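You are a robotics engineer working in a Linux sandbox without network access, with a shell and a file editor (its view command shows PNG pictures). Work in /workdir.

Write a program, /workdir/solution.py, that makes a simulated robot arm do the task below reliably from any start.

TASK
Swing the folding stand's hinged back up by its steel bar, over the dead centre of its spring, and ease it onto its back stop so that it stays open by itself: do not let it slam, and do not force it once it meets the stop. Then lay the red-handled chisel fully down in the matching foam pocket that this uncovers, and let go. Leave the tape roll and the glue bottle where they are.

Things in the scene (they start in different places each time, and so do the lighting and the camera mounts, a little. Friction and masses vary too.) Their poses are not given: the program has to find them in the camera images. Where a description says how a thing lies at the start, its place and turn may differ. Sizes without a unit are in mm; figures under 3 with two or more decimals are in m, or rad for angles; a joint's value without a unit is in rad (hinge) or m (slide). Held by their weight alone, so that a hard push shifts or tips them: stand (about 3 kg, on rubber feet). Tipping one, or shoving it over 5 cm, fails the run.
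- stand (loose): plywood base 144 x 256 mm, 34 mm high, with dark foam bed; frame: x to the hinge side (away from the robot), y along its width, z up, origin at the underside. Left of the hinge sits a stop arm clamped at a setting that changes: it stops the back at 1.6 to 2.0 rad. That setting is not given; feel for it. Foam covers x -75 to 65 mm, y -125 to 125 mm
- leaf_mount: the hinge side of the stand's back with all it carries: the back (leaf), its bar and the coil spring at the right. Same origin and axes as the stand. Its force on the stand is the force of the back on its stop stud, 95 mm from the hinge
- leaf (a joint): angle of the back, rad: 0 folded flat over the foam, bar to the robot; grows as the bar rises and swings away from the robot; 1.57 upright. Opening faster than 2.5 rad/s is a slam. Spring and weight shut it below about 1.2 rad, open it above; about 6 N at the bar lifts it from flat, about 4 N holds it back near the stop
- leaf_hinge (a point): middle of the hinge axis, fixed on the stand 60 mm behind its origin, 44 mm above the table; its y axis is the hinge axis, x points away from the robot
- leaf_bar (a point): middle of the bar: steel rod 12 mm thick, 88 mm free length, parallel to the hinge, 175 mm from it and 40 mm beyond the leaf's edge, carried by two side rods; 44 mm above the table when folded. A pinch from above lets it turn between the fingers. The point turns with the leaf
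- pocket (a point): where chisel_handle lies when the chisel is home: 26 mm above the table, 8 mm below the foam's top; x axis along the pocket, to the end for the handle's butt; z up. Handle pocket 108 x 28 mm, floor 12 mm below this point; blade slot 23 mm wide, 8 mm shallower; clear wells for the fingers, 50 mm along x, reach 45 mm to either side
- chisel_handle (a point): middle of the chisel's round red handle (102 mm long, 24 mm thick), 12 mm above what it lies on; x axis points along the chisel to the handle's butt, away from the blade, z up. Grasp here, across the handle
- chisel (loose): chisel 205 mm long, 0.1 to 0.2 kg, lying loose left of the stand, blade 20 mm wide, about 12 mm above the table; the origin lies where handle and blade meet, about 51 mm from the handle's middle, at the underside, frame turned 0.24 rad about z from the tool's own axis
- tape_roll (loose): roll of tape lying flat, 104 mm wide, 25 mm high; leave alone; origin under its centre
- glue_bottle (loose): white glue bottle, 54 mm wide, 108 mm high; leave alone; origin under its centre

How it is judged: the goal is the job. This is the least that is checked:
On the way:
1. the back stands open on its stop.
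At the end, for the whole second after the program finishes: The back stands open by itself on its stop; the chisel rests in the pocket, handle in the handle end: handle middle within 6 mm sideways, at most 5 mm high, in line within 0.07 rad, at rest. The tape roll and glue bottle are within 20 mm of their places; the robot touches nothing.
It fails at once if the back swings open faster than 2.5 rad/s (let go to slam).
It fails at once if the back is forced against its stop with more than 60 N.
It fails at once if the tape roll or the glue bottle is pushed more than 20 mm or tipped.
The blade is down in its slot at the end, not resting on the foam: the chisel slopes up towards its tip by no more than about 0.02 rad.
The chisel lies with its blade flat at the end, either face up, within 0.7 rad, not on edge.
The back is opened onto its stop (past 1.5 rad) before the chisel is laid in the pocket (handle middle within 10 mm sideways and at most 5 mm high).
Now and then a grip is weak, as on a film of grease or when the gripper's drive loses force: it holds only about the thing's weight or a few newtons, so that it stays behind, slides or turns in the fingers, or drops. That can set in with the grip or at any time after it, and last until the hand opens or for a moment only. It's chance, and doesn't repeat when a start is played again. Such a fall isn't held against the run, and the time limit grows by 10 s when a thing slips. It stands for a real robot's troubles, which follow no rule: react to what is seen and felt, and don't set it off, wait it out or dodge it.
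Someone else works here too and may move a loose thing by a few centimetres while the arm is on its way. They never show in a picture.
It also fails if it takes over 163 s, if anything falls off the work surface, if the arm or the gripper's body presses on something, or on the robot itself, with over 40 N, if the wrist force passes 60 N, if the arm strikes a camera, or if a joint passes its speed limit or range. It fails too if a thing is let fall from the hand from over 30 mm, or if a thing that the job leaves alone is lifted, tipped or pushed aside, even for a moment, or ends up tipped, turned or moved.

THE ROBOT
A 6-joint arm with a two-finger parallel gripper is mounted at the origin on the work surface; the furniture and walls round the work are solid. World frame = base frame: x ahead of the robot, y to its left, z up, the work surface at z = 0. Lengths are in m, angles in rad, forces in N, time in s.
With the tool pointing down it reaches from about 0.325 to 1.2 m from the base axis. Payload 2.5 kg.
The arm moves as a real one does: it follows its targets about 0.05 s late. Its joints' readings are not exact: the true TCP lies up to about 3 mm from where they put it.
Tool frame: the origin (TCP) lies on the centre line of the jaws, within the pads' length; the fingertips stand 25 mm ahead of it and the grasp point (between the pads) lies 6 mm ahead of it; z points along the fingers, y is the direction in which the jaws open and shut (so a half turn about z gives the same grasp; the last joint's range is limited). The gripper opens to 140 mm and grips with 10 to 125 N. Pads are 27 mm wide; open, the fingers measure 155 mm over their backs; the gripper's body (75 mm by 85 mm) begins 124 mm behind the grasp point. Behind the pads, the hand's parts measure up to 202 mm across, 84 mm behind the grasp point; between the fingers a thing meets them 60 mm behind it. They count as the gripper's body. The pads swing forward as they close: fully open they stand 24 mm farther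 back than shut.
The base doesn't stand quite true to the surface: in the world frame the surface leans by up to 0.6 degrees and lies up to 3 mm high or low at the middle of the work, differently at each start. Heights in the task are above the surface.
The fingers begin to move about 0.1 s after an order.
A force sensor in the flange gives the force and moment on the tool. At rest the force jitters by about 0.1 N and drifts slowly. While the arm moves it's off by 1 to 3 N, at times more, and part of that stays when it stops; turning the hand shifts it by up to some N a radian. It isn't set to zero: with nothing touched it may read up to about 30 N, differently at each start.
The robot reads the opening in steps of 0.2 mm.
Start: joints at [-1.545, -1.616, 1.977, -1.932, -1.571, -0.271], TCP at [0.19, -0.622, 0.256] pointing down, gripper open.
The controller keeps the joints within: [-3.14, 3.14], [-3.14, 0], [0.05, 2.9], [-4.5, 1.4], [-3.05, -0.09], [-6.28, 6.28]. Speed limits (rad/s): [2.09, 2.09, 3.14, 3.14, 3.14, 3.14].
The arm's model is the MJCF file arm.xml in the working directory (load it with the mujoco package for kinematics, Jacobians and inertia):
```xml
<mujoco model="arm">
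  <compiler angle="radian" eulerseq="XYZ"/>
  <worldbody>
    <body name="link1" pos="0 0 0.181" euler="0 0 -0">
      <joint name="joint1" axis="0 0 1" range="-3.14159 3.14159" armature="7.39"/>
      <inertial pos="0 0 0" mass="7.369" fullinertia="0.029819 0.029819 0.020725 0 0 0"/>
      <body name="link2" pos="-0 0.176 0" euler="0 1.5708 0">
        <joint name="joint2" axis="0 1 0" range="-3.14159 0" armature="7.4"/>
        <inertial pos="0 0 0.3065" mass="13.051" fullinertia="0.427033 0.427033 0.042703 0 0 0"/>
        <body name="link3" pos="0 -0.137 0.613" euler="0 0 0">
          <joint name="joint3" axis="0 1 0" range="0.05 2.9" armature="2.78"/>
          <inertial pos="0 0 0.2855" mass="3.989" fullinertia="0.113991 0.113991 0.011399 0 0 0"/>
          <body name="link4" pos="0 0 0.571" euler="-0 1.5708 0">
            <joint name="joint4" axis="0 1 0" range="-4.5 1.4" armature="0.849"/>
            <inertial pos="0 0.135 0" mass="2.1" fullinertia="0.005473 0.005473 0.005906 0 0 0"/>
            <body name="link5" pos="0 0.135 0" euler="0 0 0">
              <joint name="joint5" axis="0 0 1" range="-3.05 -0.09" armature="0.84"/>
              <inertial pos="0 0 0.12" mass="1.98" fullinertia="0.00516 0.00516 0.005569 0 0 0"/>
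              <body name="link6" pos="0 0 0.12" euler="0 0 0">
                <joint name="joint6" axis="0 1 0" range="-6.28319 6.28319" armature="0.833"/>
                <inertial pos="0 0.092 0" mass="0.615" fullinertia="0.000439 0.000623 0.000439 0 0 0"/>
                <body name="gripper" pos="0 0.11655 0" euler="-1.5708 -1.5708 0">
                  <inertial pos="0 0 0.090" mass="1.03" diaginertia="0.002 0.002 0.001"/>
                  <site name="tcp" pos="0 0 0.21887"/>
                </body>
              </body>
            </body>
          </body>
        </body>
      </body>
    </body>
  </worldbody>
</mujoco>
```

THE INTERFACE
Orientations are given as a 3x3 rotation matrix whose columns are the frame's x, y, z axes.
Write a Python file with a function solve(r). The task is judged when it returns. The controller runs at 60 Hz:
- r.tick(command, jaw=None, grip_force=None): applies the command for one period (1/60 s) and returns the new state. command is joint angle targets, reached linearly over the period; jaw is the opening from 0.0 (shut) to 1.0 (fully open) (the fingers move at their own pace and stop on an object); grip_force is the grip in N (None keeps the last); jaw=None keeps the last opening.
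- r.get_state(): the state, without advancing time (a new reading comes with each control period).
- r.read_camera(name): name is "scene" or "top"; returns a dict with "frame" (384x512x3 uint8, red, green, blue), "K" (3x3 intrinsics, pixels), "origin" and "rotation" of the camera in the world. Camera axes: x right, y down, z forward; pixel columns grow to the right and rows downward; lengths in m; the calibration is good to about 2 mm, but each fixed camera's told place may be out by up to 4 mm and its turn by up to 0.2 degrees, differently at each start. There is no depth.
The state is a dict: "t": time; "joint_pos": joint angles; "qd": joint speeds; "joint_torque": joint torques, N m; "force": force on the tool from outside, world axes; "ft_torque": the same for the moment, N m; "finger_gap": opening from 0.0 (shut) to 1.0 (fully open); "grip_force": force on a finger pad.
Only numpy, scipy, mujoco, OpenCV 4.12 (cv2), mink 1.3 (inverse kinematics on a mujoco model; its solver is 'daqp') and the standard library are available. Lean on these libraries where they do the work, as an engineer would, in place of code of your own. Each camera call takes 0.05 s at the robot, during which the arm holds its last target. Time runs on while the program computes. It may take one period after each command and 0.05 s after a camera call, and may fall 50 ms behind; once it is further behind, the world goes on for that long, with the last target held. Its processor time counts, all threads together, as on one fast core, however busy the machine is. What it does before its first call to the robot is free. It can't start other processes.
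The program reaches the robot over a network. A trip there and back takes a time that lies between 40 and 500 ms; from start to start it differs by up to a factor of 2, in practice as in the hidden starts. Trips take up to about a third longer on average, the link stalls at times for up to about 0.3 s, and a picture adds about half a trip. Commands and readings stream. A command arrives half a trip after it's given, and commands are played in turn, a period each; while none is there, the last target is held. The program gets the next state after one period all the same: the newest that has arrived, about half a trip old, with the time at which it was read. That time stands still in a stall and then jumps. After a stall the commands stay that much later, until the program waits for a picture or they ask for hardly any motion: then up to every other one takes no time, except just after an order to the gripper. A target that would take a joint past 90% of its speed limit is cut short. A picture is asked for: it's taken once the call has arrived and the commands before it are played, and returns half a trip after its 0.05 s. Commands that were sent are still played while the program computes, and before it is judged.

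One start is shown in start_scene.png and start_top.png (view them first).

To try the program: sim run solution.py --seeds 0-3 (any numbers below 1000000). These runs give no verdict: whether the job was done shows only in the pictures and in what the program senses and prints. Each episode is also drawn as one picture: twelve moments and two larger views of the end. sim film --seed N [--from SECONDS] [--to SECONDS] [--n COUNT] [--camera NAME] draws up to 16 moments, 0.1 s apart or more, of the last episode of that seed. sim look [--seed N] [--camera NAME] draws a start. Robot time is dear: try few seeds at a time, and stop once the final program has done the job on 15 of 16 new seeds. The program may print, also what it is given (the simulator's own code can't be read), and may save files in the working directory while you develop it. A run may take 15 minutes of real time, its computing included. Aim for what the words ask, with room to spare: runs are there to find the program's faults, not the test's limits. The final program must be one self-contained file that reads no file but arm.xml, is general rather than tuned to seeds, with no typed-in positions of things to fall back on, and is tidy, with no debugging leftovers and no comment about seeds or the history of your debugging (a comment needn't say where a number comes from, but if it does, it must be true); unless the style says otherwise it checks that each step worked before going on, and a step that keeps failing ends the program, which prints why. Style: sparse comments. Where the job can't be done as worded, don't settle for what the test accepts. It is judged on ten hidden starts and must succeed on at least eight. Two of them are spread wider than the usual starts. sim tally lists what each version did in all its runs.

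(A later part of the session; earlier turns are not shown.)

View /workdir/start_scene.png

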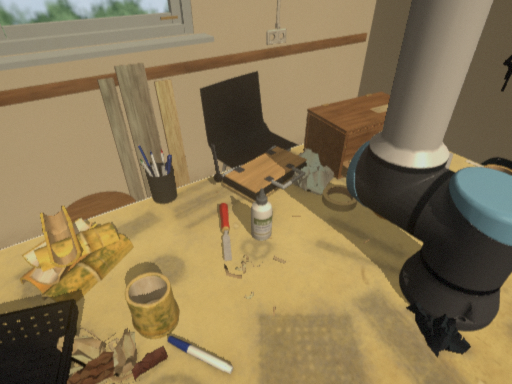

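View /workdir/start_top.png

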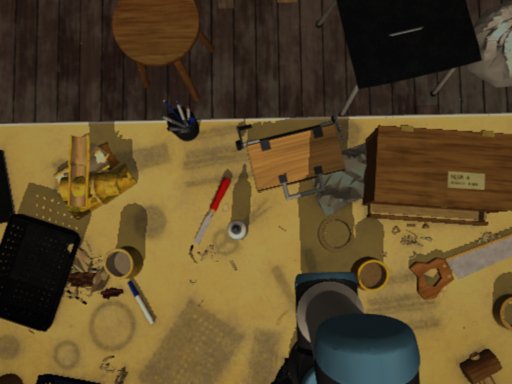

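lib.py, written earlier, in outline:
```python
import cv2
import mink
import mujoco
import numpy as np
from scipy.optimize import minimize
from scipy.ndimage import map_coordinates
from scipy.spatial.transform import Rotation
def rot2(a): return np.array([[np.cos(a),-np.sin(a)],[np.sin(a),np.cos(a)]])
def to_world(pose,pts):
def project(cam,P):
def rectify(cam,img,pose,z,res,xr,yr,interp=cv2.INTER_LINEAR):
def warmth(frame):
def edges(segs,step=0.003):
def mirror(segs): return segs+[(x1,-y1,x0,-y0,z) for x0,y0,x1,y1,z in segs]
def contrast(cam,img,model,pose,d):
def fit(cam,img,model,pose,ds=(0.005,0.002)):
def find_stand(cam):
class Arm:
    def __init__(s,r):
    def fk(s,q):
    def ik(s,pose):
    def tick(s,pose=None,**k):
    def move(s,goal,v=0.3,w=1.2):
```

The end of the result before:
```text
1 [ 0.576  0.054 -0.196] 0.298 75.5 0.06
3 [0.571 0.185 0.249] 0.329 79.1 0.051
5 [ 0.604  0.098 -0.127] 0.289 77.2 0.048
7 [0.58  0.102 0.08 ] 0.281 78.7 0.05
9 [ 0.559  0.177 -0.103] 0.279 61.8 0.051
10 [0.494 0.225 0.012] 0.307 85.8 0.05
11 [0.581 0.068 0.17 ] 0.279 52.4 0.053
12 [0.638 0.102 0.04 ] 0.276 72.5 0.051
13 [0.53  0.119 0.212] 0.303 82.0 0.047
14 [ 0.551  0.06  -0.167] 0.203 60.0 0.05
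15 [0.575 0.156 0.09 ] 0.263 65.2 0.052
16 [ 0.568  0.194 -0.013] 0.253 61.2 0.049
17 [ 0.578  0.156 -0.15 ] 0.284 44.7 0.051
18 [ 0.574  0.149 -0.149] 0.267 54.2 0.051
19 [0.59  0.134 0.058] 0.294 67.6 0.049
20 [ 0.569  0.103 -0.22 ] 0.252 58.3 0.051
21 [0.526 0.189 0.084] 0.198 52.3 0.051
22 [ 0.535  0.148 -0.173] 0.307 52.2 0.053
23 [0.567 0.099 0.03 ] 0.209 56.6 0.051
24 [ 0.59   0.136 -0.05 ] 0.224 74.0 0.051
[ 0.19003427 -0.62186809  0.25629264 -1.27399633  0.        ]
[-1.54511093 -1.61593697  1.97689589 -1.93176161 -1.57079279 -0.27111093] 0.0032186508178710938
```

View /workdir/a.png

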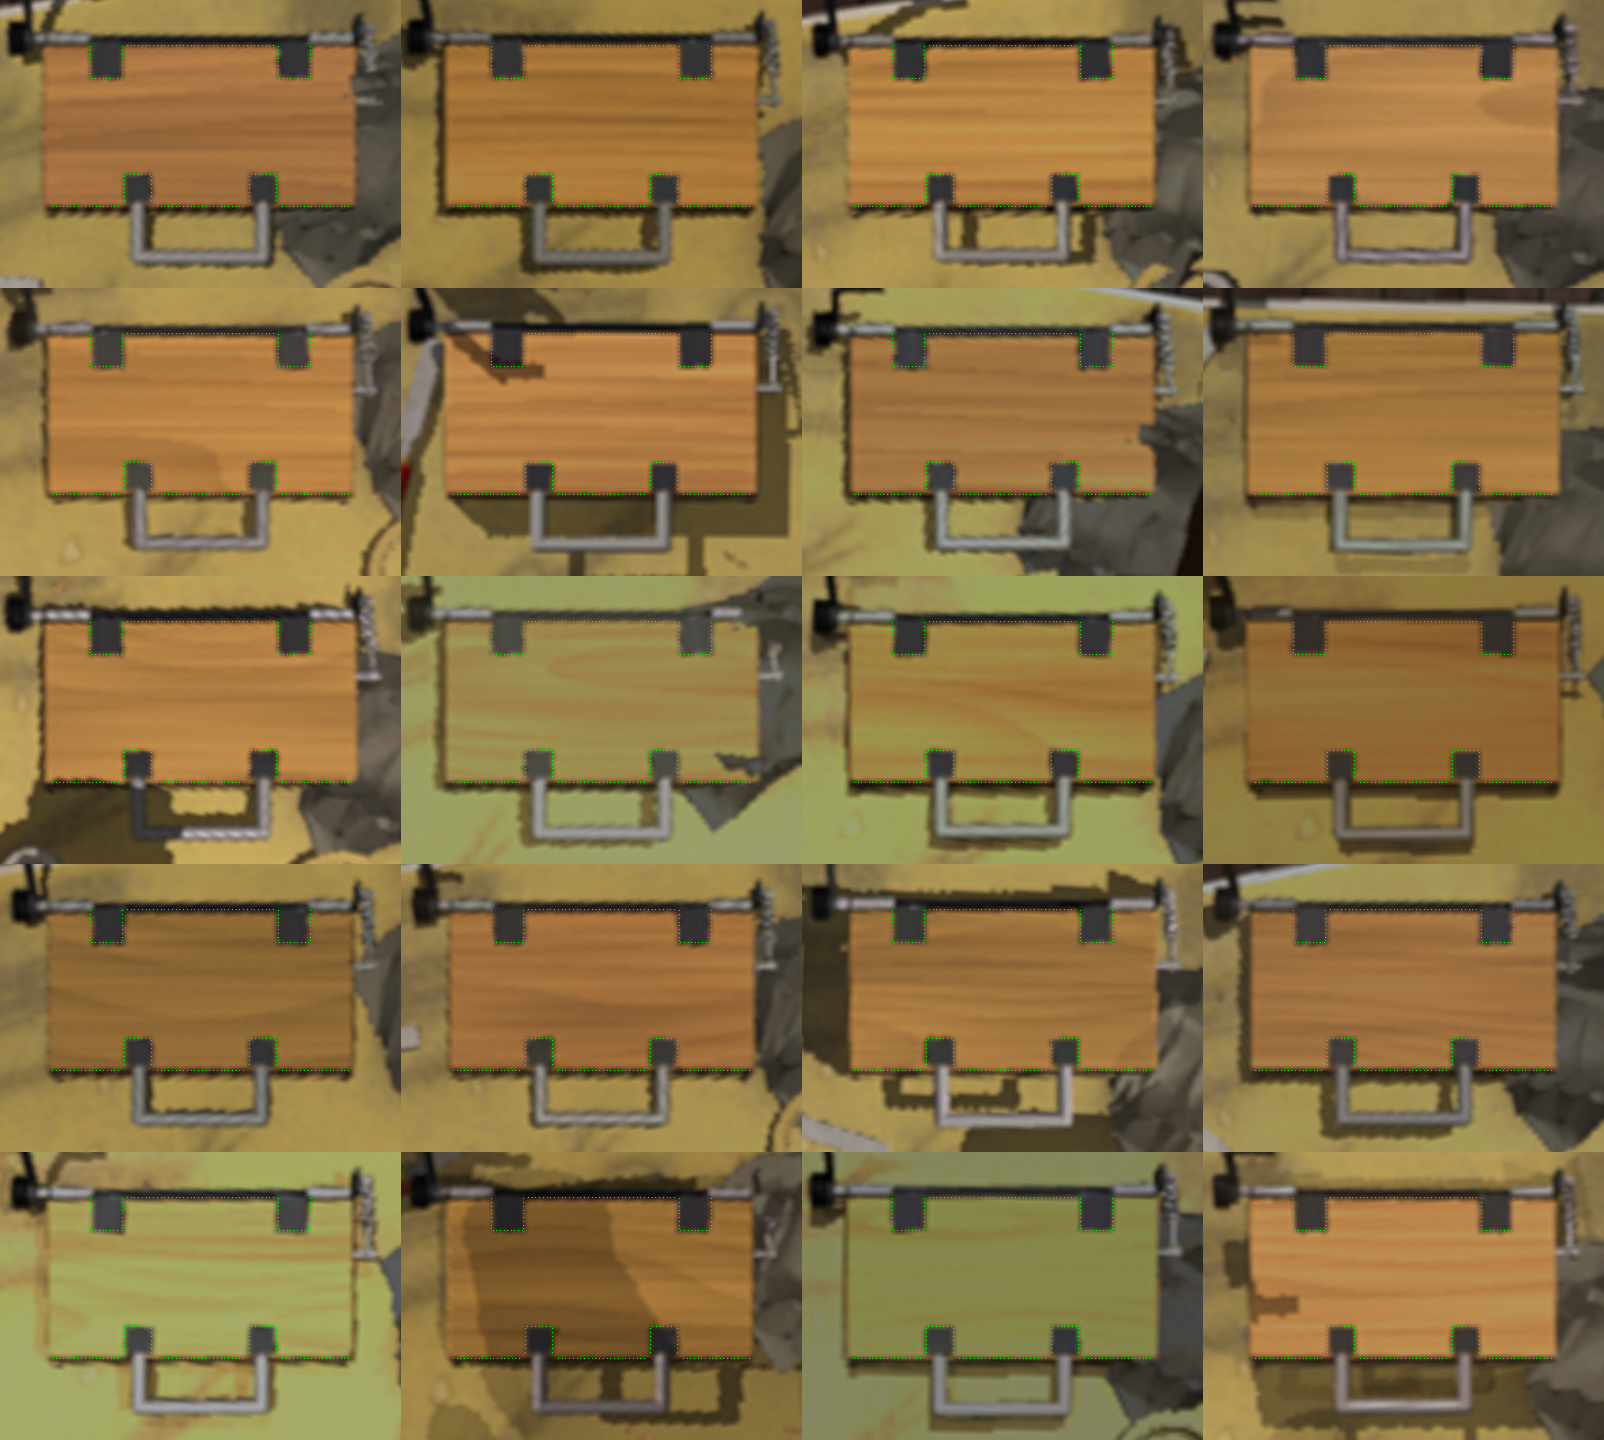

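```bash
cd /workdir; cat > e1_body.py <<'E'
import pickle,os
def solve(r):
    A=Arm(r); D={}
    def look(k): D[k]={n:r.read_camera(n) for n in ('top','scene')}
    look('start'); st=find_stand(D['start']['top'])[0]; print(st)
    yaw=st[2]-np.pi/2; ex=np.array([np.cos(st[2]),np.sin(st[2]),0])
    bar=lambda th:np.r_[to_world(st,[0.06-0.175*np.cos(th),0,0.044+0.175*np.sin(th)+0.008]),yaw,0]
    park=[0.42,-0.15,0.30,yaw,0]
    A.tick(jaw=44/140,grip_force=10)
    A.move(park,0.4); A.move(bar(0)+[0,0,.06,0,0]); A.wait(0.3); look('hover')
    A.move(park); look('park'); st=find_stand(D['park']['top'])[0]; print(st)
    A.move(bar(0)+[0,0,.06,0,0]);A.tag='down'; A.move(bar(0),0.05); A.wait(1); A.tag='close'
    f0=A.s['force'].copy(); off=np.zeros(5)
    g=44
    while g>8:
        g-=4*DT*1.5; fx=(A.s['force']-f0)@ex
        off[:3]+=ex*np.clip(np.sign(fx)*max(0,abs(fx)-0.7)*0.001,-.004,.004)*DT
        A.tick(bar(0)+off,jaw=g/140)
    A.wait(1,jaw=0); print('off',off,A.s['force']-f0,A.s['finger_gap']*140)
    A.tag='nudge'
    for d in (1,0,-1,0):
        A.move(bar(0)+off+np.r_[ex*d*.001,0,0]); A.wait(0.8); print(d,(A.s['force']-f0).round(2))
    A.tag='arc'; A.tick(grip_force=20); A.wait(.3)
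    for u in np.linspace(0,1,420): A.tick(bar(1.5*u*u*(3-2*u))+off)
    A.wait(1); look('up'); A.tag='ease'
    for u in np.linspace(0,1,420):
        th=1.5+0.57*u; g=12+u*110
        p=bar(th)+off; p[:3]-=ex*(g-12)/2000; p[2]=bar(1.5)[2]-0.02*u
        A.tick(p,jaw=g/140)
    A.wait(1); look('eased'); A.tag='away'
    A.move(A.pose+[0,0,.08,0,0]); A.move(park); look('open')
    A.tag='table'; A.tick(jaw=50/140); p=np.r_[to_world(st,[-.13,0.0,0.034]),yaw,0]
    A.move(p+[0,0,.25,0,0]);A.move(p); A.wait(1); f0=A.s['force'].copy()
    while A.pose[2]>0.012 and (A.s['force']-f0)[2]<3: A.tick(A.pose-[0,0,0.0015*DT,0,0])
    A.move(p); A.wait(.7)
    D['log']=A.log; D['st']=st
    pickle.dump(D,open(f'data/e{len(os.listdir("data"))}.pkl','wb'))
E
cat lib.py e1_body.py > e1.py; sim run e1.py --seeds 1; ls data
```

```text
seed 1: ran (64.4 s)
  peaks (forces smoothed over 0.04 s; joint_speed as a share of its limit): {'wrist_N': 44.42, 'joint_speed': 0.34}
  printed:
    [0.53973794 0.16363926 0.2265332 ]
    [0.53971624 0.16360435 0.2267843 ]
    off [0.00218101 0.0005027  0.         0.         0.        ] [-13.43731511  -3.79920486  13.14728482] 11.251999999999999
    1 [-16.51  -4.45  16.74]
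    0 [-5.82 -1.96  6.47]
    -1 [ 5.23  1.06 -4.13]
    0 [-5.53 -1.4   6.29]
seed 1 drawn, picture: /workdir/pics/film_3_1.png
1 run
e2.pkl
g0.pkl
g1.pkl
```

```bash
cd /workdir; python -c "import matplotlib" ; cat > plot.py <<'E'
import cv2,numpy as np
def plot(t,rows,tags,fn,W=1900,H=230):
    out=[]
    for name,Y in rows:
        Y=np.array(Y).reshape(len(t),-1); im=np.full((H,W,3),255,'u1'); lo,hi=Y.min(),Y.max()+1e-9
        X=(t-t[0])/(t[-1]-t[0])*(W-70)+60; f=lambda y:H-12-(y-lo)/(hi-lo)*(H-30)
        st=10**np.floor(np.log10((hi-lo)/2)); st*=1 if (hi-lo)/st<9 else 2 if (hi-lo)/st<18 else 5
        for v in np.arange(np.ceil(lo/st)*st,hi,st):
            cv2.line(im,(60,int(f(v))),(W,int(f(v))),(220,220,220)); cv2.putText(im,f'{round(v,5):g}',(0,int(f(v))+4),0,.4,(0,0,0))
        for i in range(1,len(t)):
            if tags[i]!=tags[i-1]: cv2.line(im,(int(X[i]),0),(int(X[i]),H),(180,180,180)); cv2.putText(im,f'{tags[i]} {t[i]:.1f}',(int(X[i]),24),0,.4,(0,0,0))
        for k in range(Y.shape[1]): cv2.polylines(im,[np.c_[X,f(Y[:,k])].astype('i')],False,[(0,0,255),(0,160,0),(255,0,0),(0,0,0)][k],1,cv2.LINE_AA)
        cv2.putText(im,name,(70,12),0,.5,(0,0,0)); out.append(im)
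    cv2.imwrite(fn,np.vstack(out))
E
cat > t2.py <<'E'
from lib import *; from plot import plot
import pickle,sys
D=pickle.load(open(sys.argv[1],'rb')); tags=[l[0] for l in D['log']]; L=np.array([l[1] for l in D['log']]); st=D['st']
F=L[:,9:12]-L[tags.index('close'),9:12]; F[:,:2]=F[:,:2]@rot2(st[2])
plot(L[:,0],[('F',F),('M',L[:,12:15]-L[tags.index('close'),12:15]),('gap,grip',L[:,15:17]),('pos',L[:,6:9]),('err',np.clip(L[:,1:4]-L[:,6:9],-.003,.003)*1000)],tags,'a.png')
i=[k for k in range(len(L)) if tags[k]=='table' and L[k,8]<0.03]
print(np.c_[L[i,0],L[i,3]*1000,L[i,8]*1000,F[i,2]][-170::5].round(2))
cv2.imwrite('b.png',np.vstack([np.hstack([cv2.resize(D[k]['top']['frame'][80:280,130:400,::-1],None,fx=3,fy=3,interpolation=cv2.INTER_CUBIC),cv2.resize(D[k]['scene']['frame'][80:280,130:400,::-1],None,fx=3,fy=3,interpolation=cv2.INTER_CUBIC)]) for k in ('hover','eased','open')]))
E
python t2.py data/e2.pkl
```

View /workdir/a.png

View /workdir/b.png

```text
[[ 5.951e+01  2.643e+01  2.727e+01  5.900e-01]
 [ 5.958e+01  2.630e+01  2.715e+01  2.900e-01]
 [ 5.967e+01  2.618e+01  2.703e+01  1.600e-01]
 [ 5.969e+01  2.605e+01  2.699e+01  4.300e-01]
 [ 5.978e+01  2.593e+01  2.686e+01  3.200e-01]
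 [ 5.992e+01  2.580e+01  2.665e+01  1.500e-01]
 [ 5.998e+01  2.568e+01  2.657e+01  8.000e-02]
 [ 6.006e+01  2.555e+01  2.643e+01 -2.300e-01]
 [ 6.018e+01  2.543e+01  2.624e+01  3.000e-02]
 [ 6.023e+01  2.530e+01  2.616e+01  4.000e-02]
 [ 6.032e+01  2.518e+01  2.606e+01 -1.600e-01]
 [ 6.040e+01  2.505e+01  2.593e+01 -1.300e-01]
 [ 6.048e+01  2.493e+01  2.579e+01  2.000e-02]
 [ 6.058e+01  2.480e+01  2.571e+01  3.100e-01]
 [ 6.064e+01  2.468e+01  2.566e+01  1.200e-01]
 [ 6.072e+01  2.455e+01  2.555e+01  1.500e-01]
 [ 6.081e+01  2.443e+01  2.539e+01  2.100e-01]
 [ 6.089e+01  2.430e+01  2.522e+01 -2.300e-01]
 [ 6.102e+01  2.418e+01  2.502e+01  1.200e-01]
 [ 6.106e+01  2.405e+01  2.496e+01  1.700e-01]
 [ 6.114e+01  2.393e+01  2.485e+01 -7.000e-02]
 [ 6.125e+01  2.380e+01  2.470e+01 -1.700e-01]
 [ 6.133e+01  2.368e+01  2.453e+01 -1.000e-01]
 [ 6.143e+01  2.355e+01  2.440e+01  1.100e-01]
 [ 6.151e+01  2.343e+01  2.429e+01  9.900e-01]
 [ 6.159e+01  2.342e+01  2.425e+01  4.960e+00]
 [ 6.167e+01  2.609e+01  2.422e+01  1.053e+01]
 [ 6.175e+01  3.041e+01  2.417e+01  1.879e+01]
 [ 6.184e+01  3.363e+01  2.415e+01  2.278e+01]
 [ 6.192e+01  3.400e+01  2.412e+01  2.817e+01]
 [ 6.200e+01  3.400e+01  2.408e+01  3.371e+01]
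 [ 6.210e+01  3.400e+01  2.403e+01  4.280e+01]
 [ 6.218e+01  3.400e+01  2.431e+01  2.300e+00]
 [ 6.224e+01  3.400e+01  2.582e+01 -3.500e-01]]
Traceback (most recent call last):
  File "<string>", line 1, in <module>
    import matplotlib
ModuleNotFoundError: No module named 'matplotlib'
```

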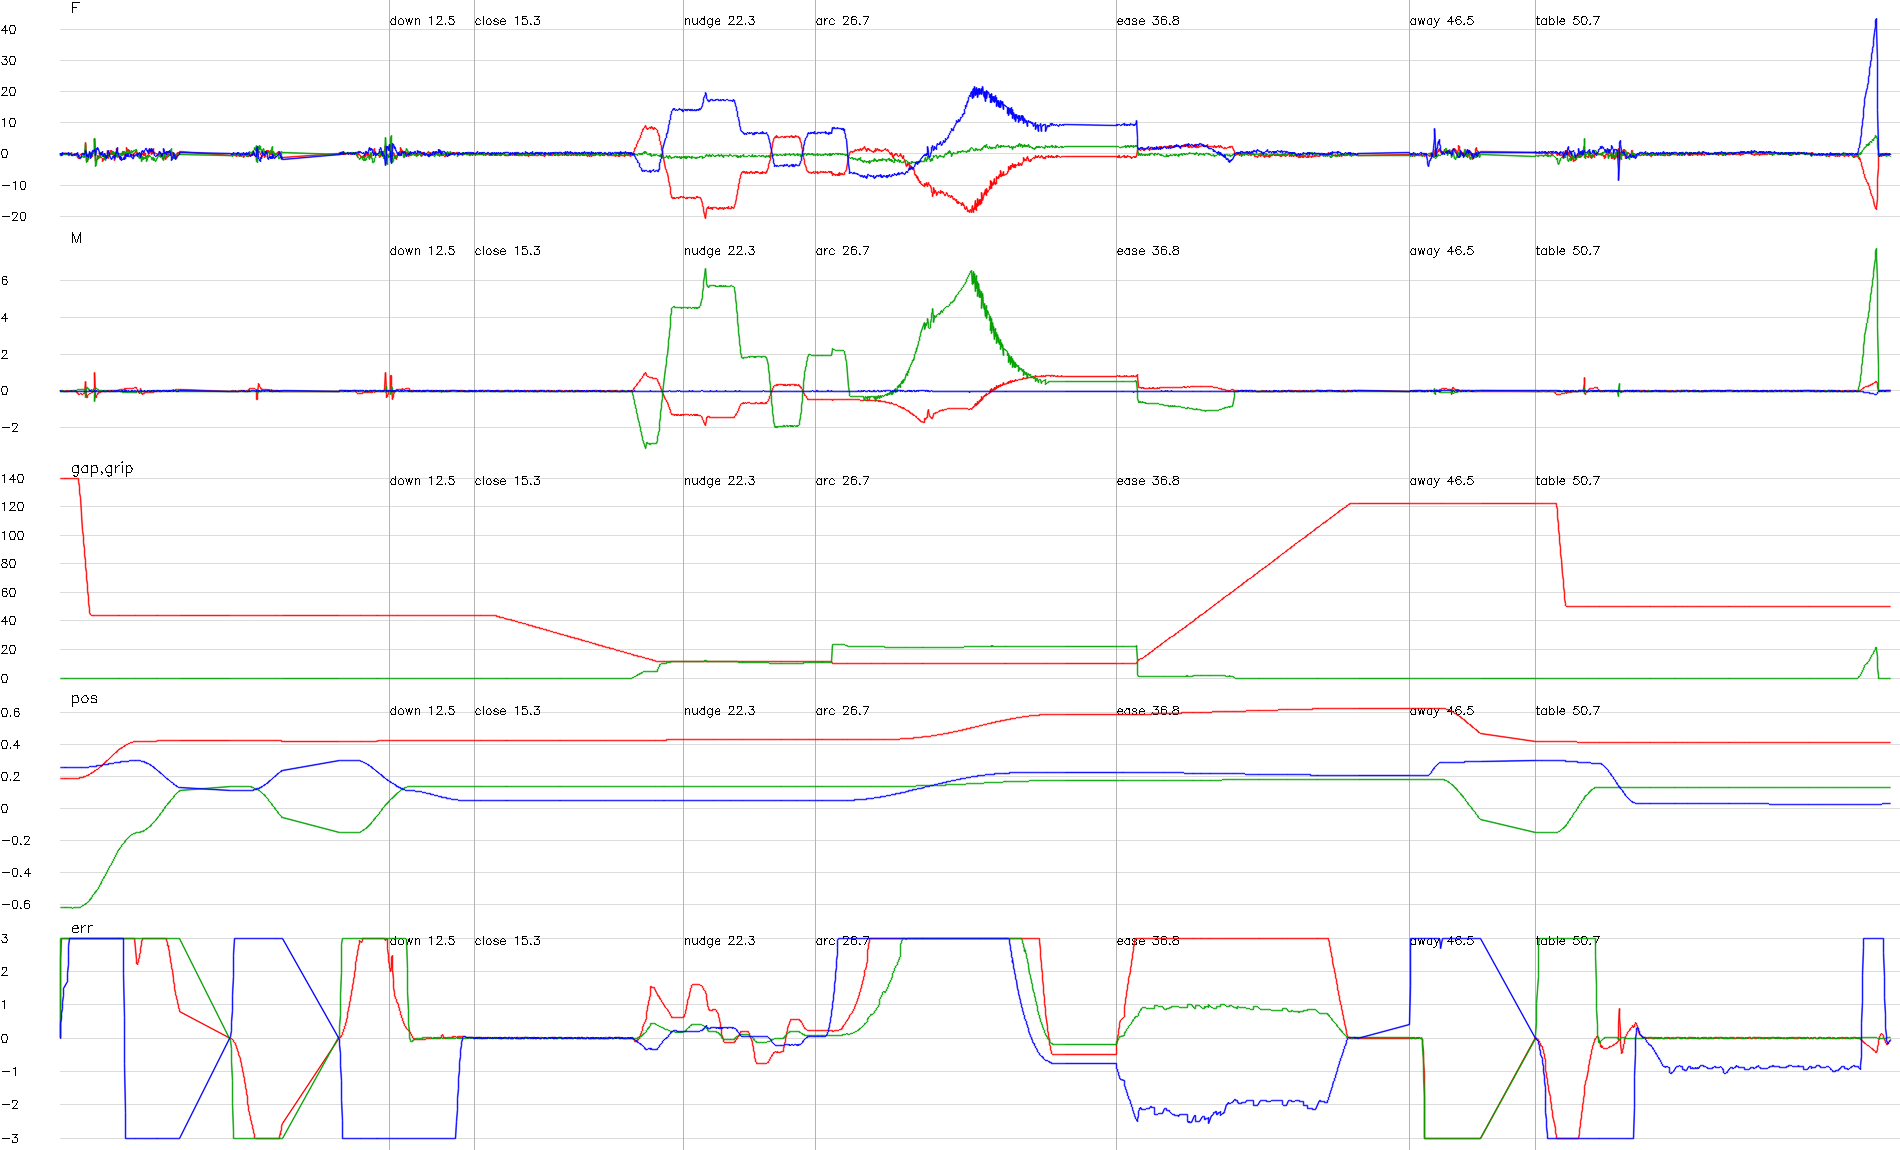

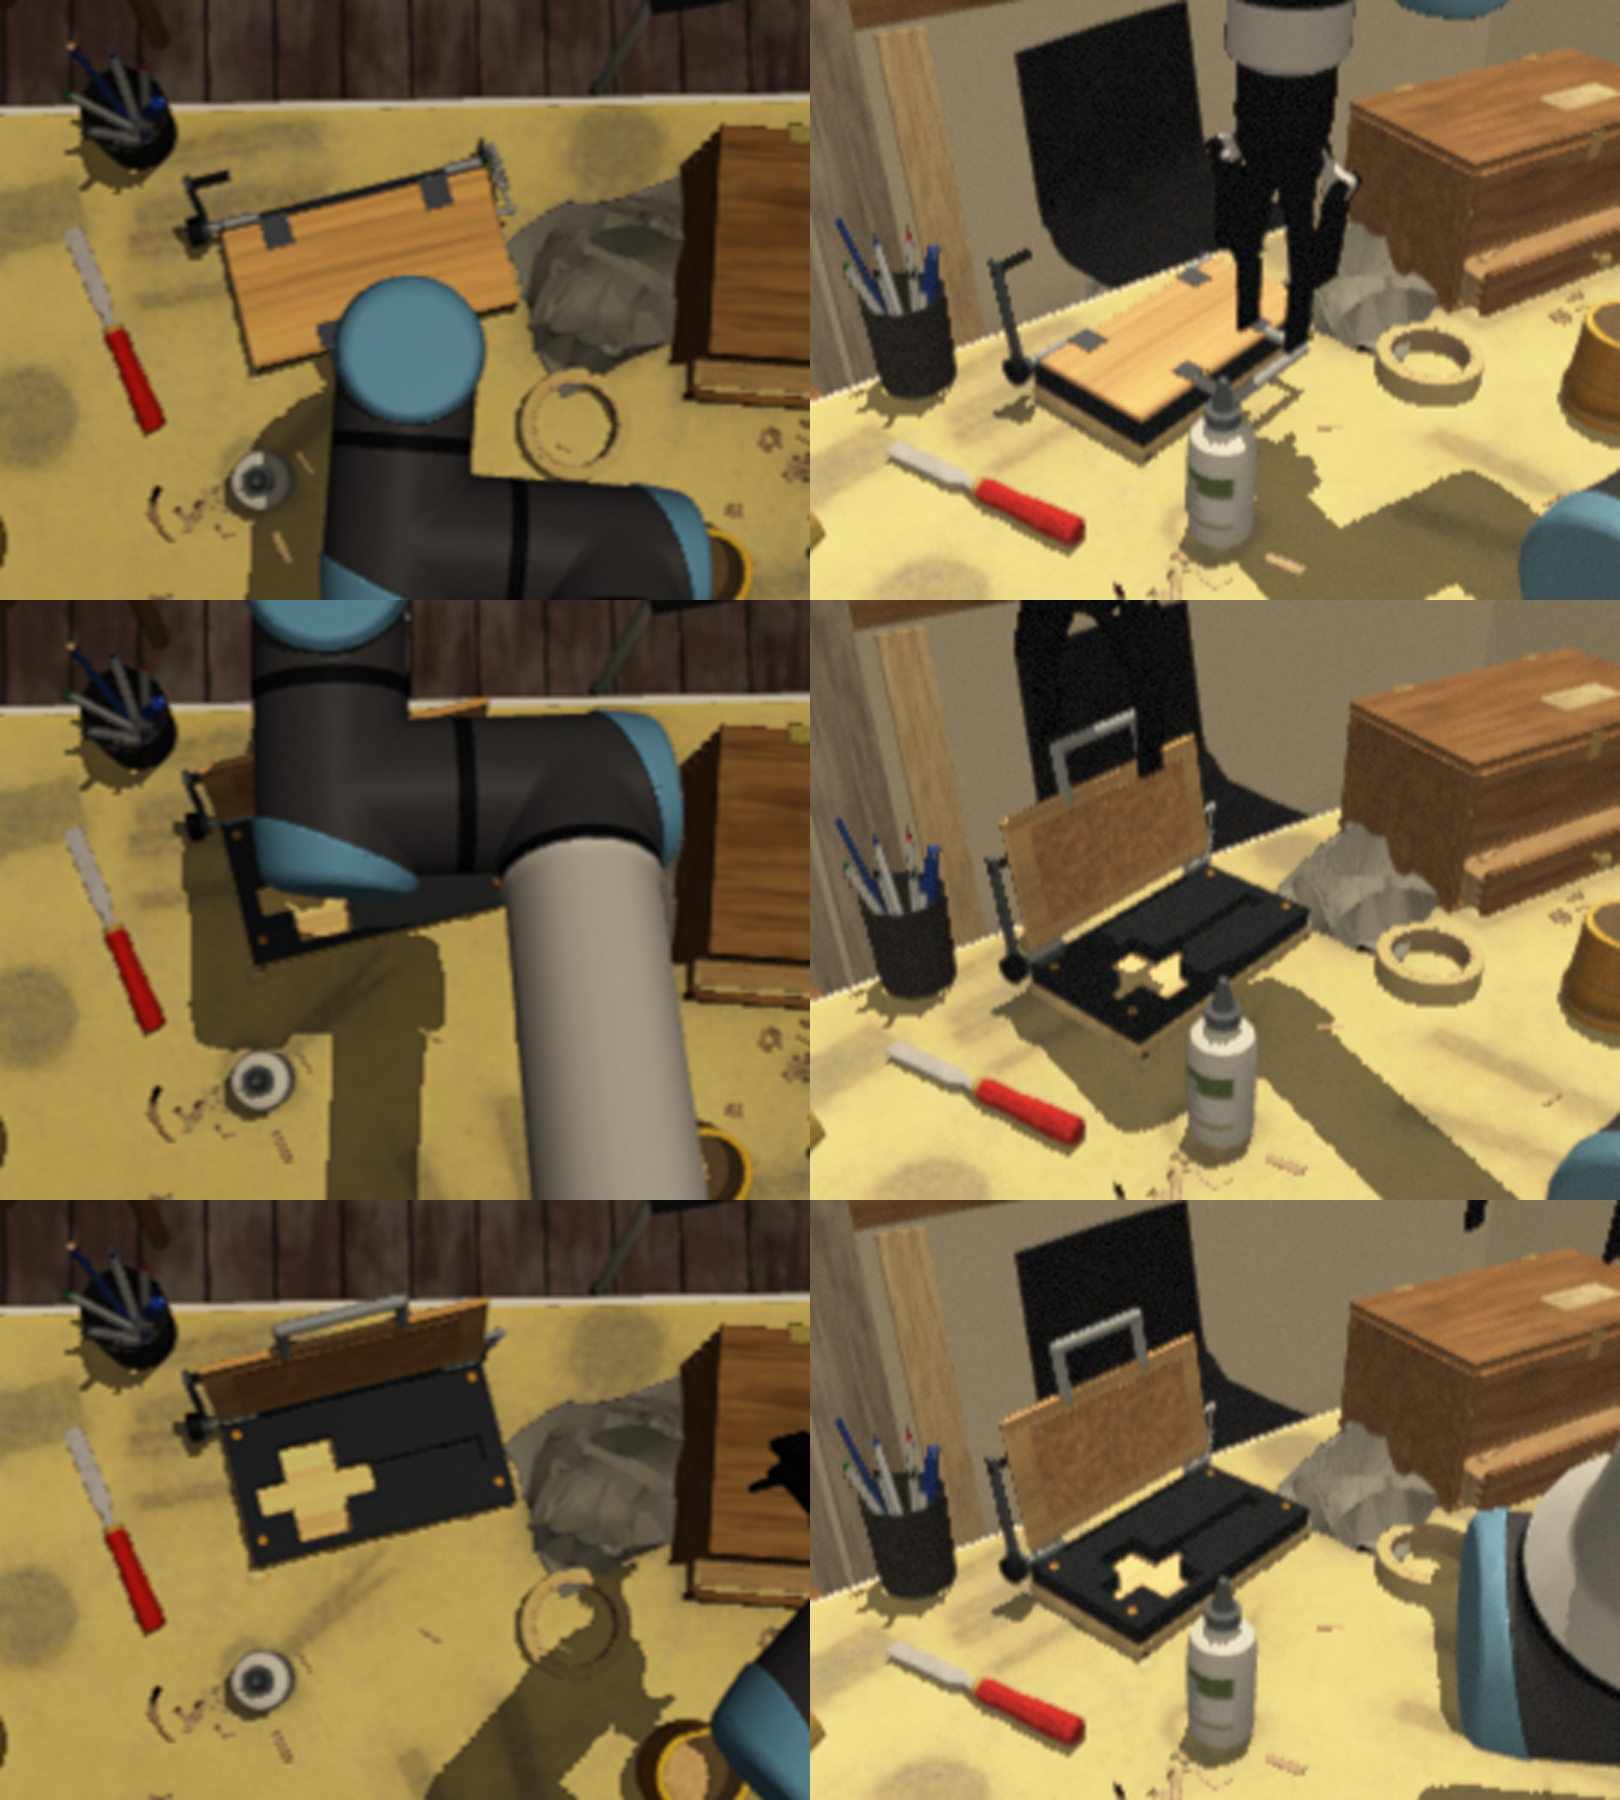

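```bash
cd /workdir; cat > t3.py <<'E'
from lib import *
import pickle
D=pickle.load(open('data/e2.pkl','rb')); st=D['st']
def grid(im,xr,yr,res,step=20):
    im=im[::-1,::-1,::-1].copy()
    for v in range(-300,301,step):
        j=int((yr[1]-v/1000)/res); i=int((xr[1]-v/1000)/res)
        cv2.line(im,(j,0),(j,3000),(255,255,0),1); cv2.putText(im,str(v),(j,12),0,.4,(255,255,255))
        cv2.line(im,(0,i),(3000,i),(255,255,0),1); cv2.putText(im,str(v),(0,i),0,.4,(255,255,255))
    return im
c=D['open']['top']; g=(255*(c['frame']/255)**.55).astype('u1')
a=grid(rectify(c,g,st,.034,.00025,(-.1,.1),(-.16,.16),cv2.INTER_CUBIC),(-.1,.1),(-.16,.16),.00025)
ims=[a]
for f in ('g0','g1'):
    c=pickle.load(open(f'data/{f}.pkl','rb'))['top']; F=c['frame'].astype('f')
    red=(F[...,0]-F[...,1])/(F[...,0]+F[...,1]+20)
    m=rectify(c,red,np.zeros(3),.012,.001,(.25,.75),(.15,.6))>.33
    n,l,s,_=cv2.connectedComponentsWithStats(m.astype('u1')); P=np.argwhere(l==1+s[1:,4].argmax())*.001+[.25,.15]
    u=np.linalg.svd(P-P.mean(0),full_matrices=False)[2][0]; 
    ims.append(grid(rectify(c,c['frame'],np.r_[P.mean(0),np.arctan2(u[1],u[0])+np.pi/2],.012,.00025,(-.03,.03),(-.16,.16),cv2.INTER_CUBIC),(-.03,.03),(-.16,.16),.00025,10))
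cv2.imwrite('a.png',np.vstack(ims))
c=D['hover']['scene']; tcp=to_world(st,[-.115,0,.112])
U,V=np.meshgrid(np.arange(-.03,.25,.0004),np.arange(-.12,.12,.0004),indexing='ij')
P=tcp+V[...,None]*[np.cos(st[2]),np.sin(st[2]),0]+U[...,None]*[0,0,1]; p=project(c,P).astype('f')
g=(255*(c['frame']/255)**.5).astype('u1')
cv2.imwrite('b.png',cv2.resize(grid(cv2.remap(g,p[...,0],p[...,1],cv2.INTER_CUBIC),(-.03,.25),(-.12,.12),.0004),None,fx=1.5,fy=1.5))
tags=[l[0] for l in D['log']]; L=np.array([l[1] for l in D['log']]); i0=tags.index('close')
M=L[:,12:15]-L[i0,12:15]; M[:,:2]=M[:,:2]@rot2(st[2]); F=L[:,9:12]-L[i0,9:12]; F[:,:2]=F[:,:2]@rot2(st[2])
i=[k for k in range(len(L)) if tags[k]=='close' and 11.5<L[k,15]<19]; print(np.c_[L[i,0],L[i,15],M[i,1],F[i,0]][::3].round(2))
i=[k for k in range(len(L)) if tags[k]=='ease']; print(np.c_[L[i,0],L[i,15],M[i,1],F[i,0],L[i,16]][::15].round(2))
E
python t3.py
```

View /workdir/a.png

View /workdir/b.png

```text
[[ 2.021e+01  1.882e+01 -1.000e-02 -3.900e-01]
 [ 2.026e+01  1.862e+01 -2.000e-02 -6.500e-01]
 [ 2.029e+01  1.843e+01 -1.000e-02 -3.900e-01]
 [ 2.034e+01  1.804e+01 -0.000e+00 -3.200e-01]
 [ 2.039e+01  1.785e+01 -2.000e-02 -1.900e-01]
 [ 2.046e+01  1.746e+01 -1.000e-02 -4.100e-01]
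 [ 2.051e+01  1.707e+01 -0.000e+00 -1.500e-01]
 [ 2.054e+01  1.688e+01 -2.000e-02 -4.300e-01]
 [ 2.059e+01  1.649e+01 -1.000e-02 -4.500e-01]
 [ 2.064e+01  1.630e+01 -3.300e-01  4.800e-01]
 [ 2.070e+01  1.591e+01 -6.900e-01  1.720e+00]
 [ 2.075e+01  1.571e+01 -1.060e+00  2.530e+00]
 [ 2.080e+01  1.533e+01 -1.460e+00  3.740e+00]
 [ 2.086e+01  1.513e+01 -1.950e+00  5.090e+00]
 [ 2.091e+01  1.474e+01 -2.360e+00  6.120e+00]
 [ 2.095e+01  1.455e+01 -2.640e+00  7.040e+00]
 [ 2.100e+01  1.436e+01 -2.950e+00  8.150e+00]
 [ 2.105e+01  1.397e+01 -3.220e+00  9.000e+00]
 [ 2.109e+01  1.377e+01 -2.910e+00  8.240e+00]
 [ 2.111e+01  1.358e+01 -2.930e+00  7.950e+00]
 [ 2.116e+01  1.339e+01 -2.970e+00  8.250e+00]
 [ 2.121e+01  1.300e+01 -3.010e+00  8.410e+00]
 [ 2.123e+01  1.280e+01 -2.940e+00  8.300e+00]
 [ 2.125e+01  1.280e+01 -2.940e+00  8.630e+00]
 [ 2.130e+01  1.242e+01 -2.940e+00  8.070e+00]
 [ 2.135e+01  1.222e+01 -2.910e+00  8.020e+00]
 [ 2.145e+01  1.164e+01 -2.760e+00  7.640e+00]]
[[ 3.6780e+01  1.0480e+01  3.2000e-01 -8.1000e-01  2.2290e+01]
 [ 3.7070e+01  1.0480e+01  3.1000e-01 -7.6000e-01  2.2290e+01]
 [ 3.7330e+01  1.0480e+01  3.2000e-01 -8.6000e-01  2.2290e+01]
 [ 3.7580e+01  1.3580e+01 -6.3000e-01  1.2000e+00  9.5000e-01]
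 [ 3.7830e+01  1.6680e+01 -6.9000e-01  1.3900e+00  1.0100e+00]
 [ 3.8020e+01  1.9980e+01 -7.2000e-01  1.3800e+00  1.0700e+00]
 [ 3.8280e+01  2.4060e+01 -7.5000e-01  2.4900e+00  1.0700e+00]
 [ 3.8580e+01  2.8520e+01 -8.4000e-01  2.5500e+00  1.2400e+00]
 [ 3.8820e+01  3.1820e+01 -8.6000e-01  2.2700e+00  1.2400e+00]
 [ 3.9090e+01  3.6280e+01 -9.7000e-01  2.5500e+00  1.4000e+00]
 [ 3.9270e+01  3.8990e+01 -9.7000e-01  2.2100e+00  1.3900e+00]
 [ 3.9530e+01  4.3070e+01 -1.0400e+00  2.4300e+00  1.4800e+00]
 [ 3.9810e+01  4.7530e+01 -1.1100e+00  2.8400e+00  1.6100e+00]
 [ 4.0090e+01  5.1990e+01 -1.0700e+00  2.3100e+00  1.5900e+00]
 [ 4.0270e+01  5.4710e+01 -9.9000e-01  2.4200e+00  1.4800e+00]
 [ 4.0550e+01  5.9170e+01 -8.1000e-01  2.0600e+00  1.3300e+00]
 [ 4.0810e+01  6.3240e+01 -2.0000e-02 -2.9000e-01  0.0000e+00]
 [ 4.1070e+01  6.7320e+01 -1.0000e-02  1.8000e-01  0.0000e+00]
 [ 4.1340e+01  7.1590e+01 -1.0000e-02  1.1000e-01  0.0000e+00]
 [ 4.1590e+01  7.5660e+01  0.0000e+00 -5.5000e-01  0.0000e+00]
 [ 4.1820e+01  7.9350e+01 -1.0000e-02 -7.1000e-01  0.0000e+00]
 [ 4.2080e+01  8.3230e+01 -3.0000e-02 -4.9000e-01  0.0000e+00]
 [ 4.2320e+01  8.7110e+01 -2.0000e-02 -2.2000e-01  0.0000e+00]
 [ 4.2590e+01  9.1370e+01 -2.0000e-02 -5.3000e-01  0.0000e+00]
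 [ 4.2840e+01  9.5250e+01 -1.0000e-02 -6.8000e-01  0.0000e+00]
 [ 4.3030e+01  9.8160e+01 -2.0000e-02 -7.6000e-01  0.0000e+00]
 [ 4.3250e+01  1.0166e+02 -1.0000e-02 -8.1000e-01  0.0000e+00]
 [ 4.3580e+01  1.0689e+02 -2.0000e-02 -2.9000e-01  0.0000e+00]
 [ 4.3820e+01  1.1058e+02 -2.0000e-02  1.4000e-01  0.0000e+00]
 [ 4.4080e+01  1.1485e+02  1.0000e-02 -3.4000e-01  0.0000e+00]
 [ 4.4320e+01  1.1853e+02 -3.0000e-02 -3.6000e-01  0.0000e+00]
 [ 4.4550e+01  1.2203e+02 -2.0000e-02 -1.9000e-01  0.0000e+00]]
```

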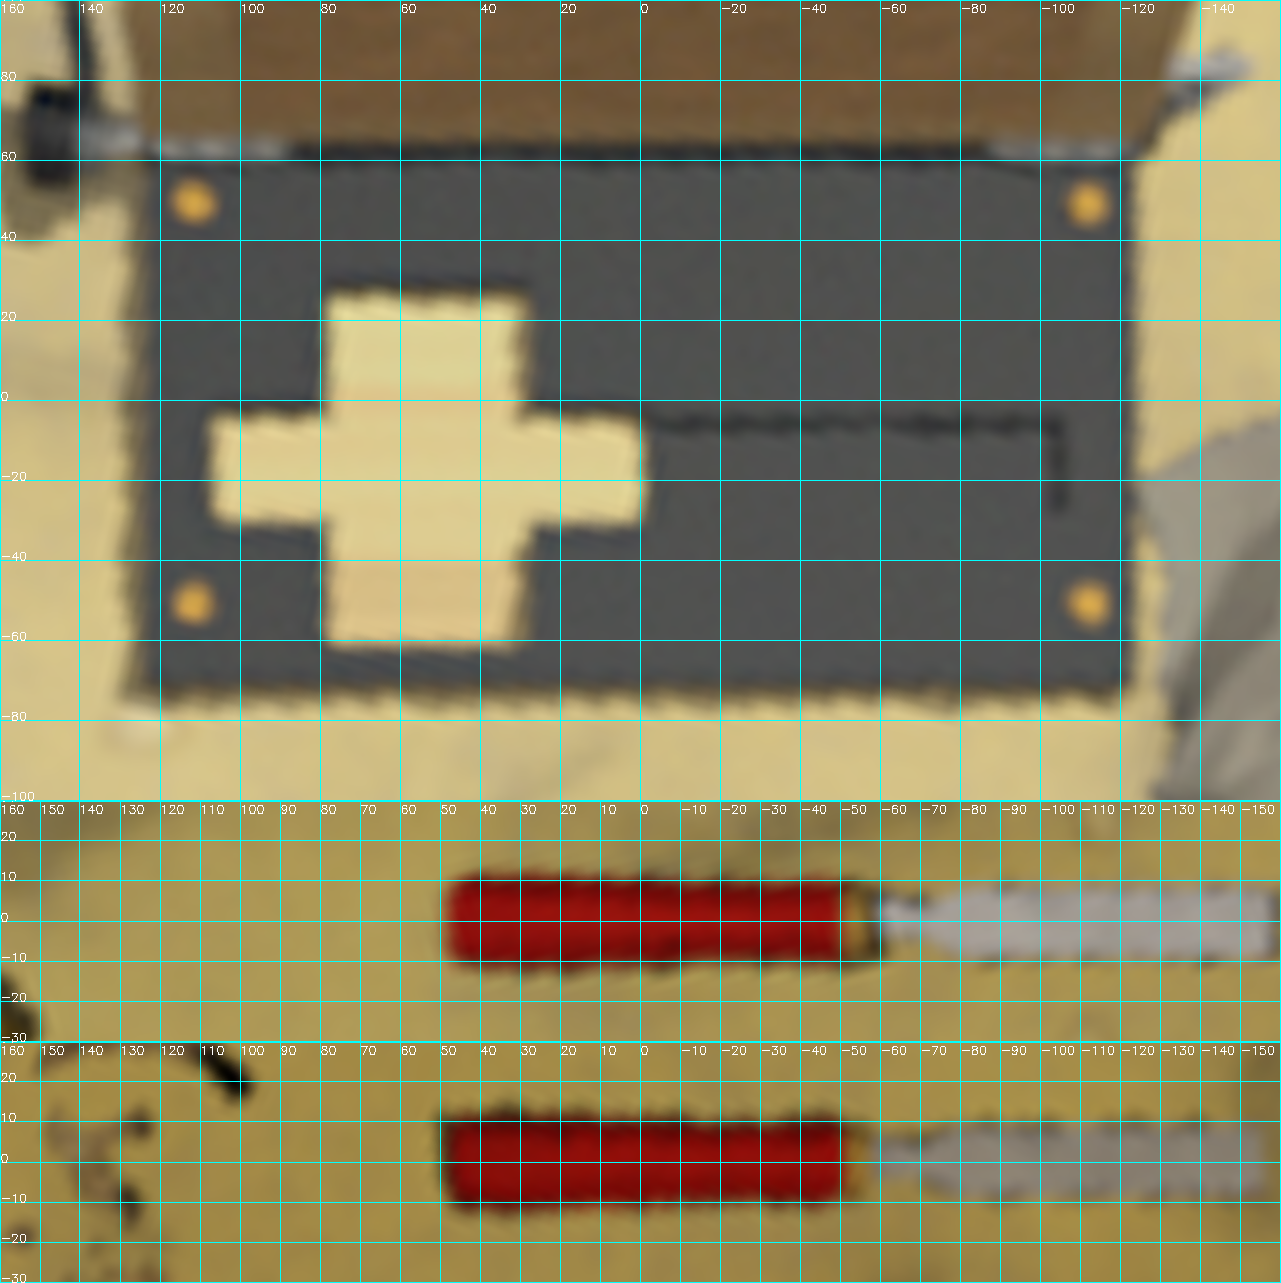

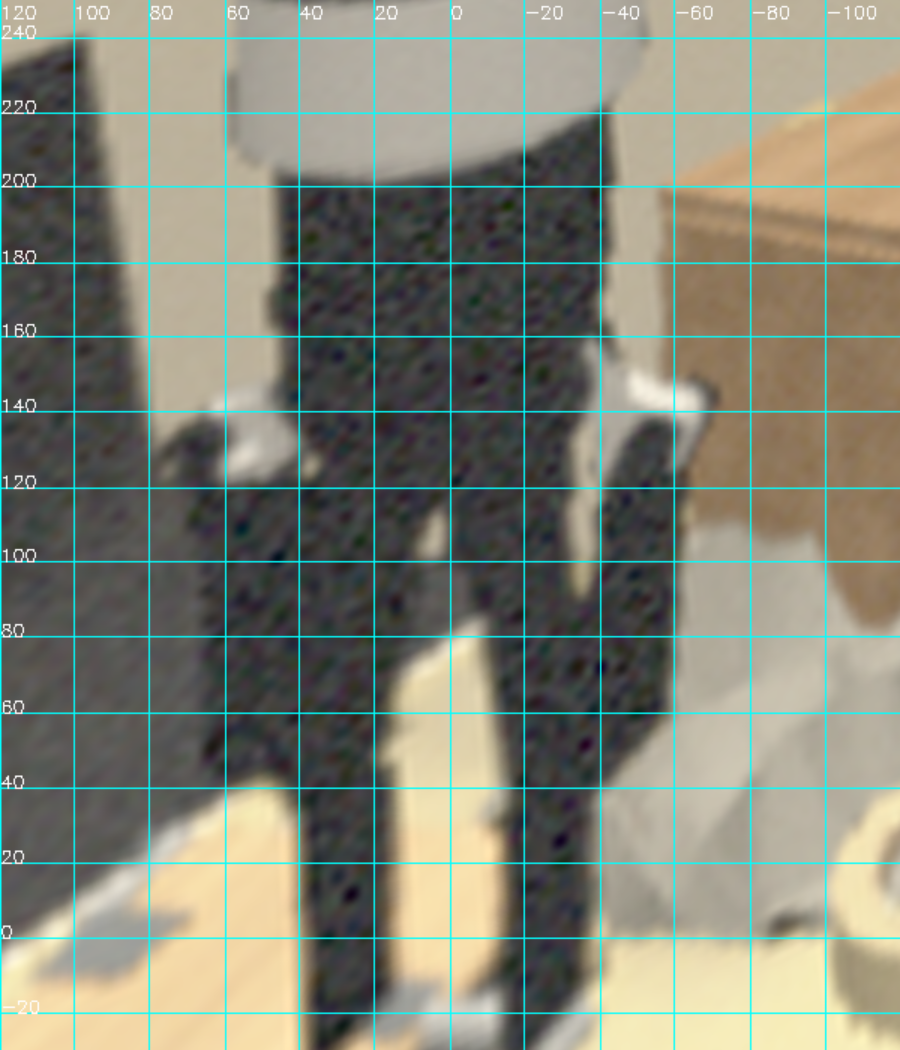

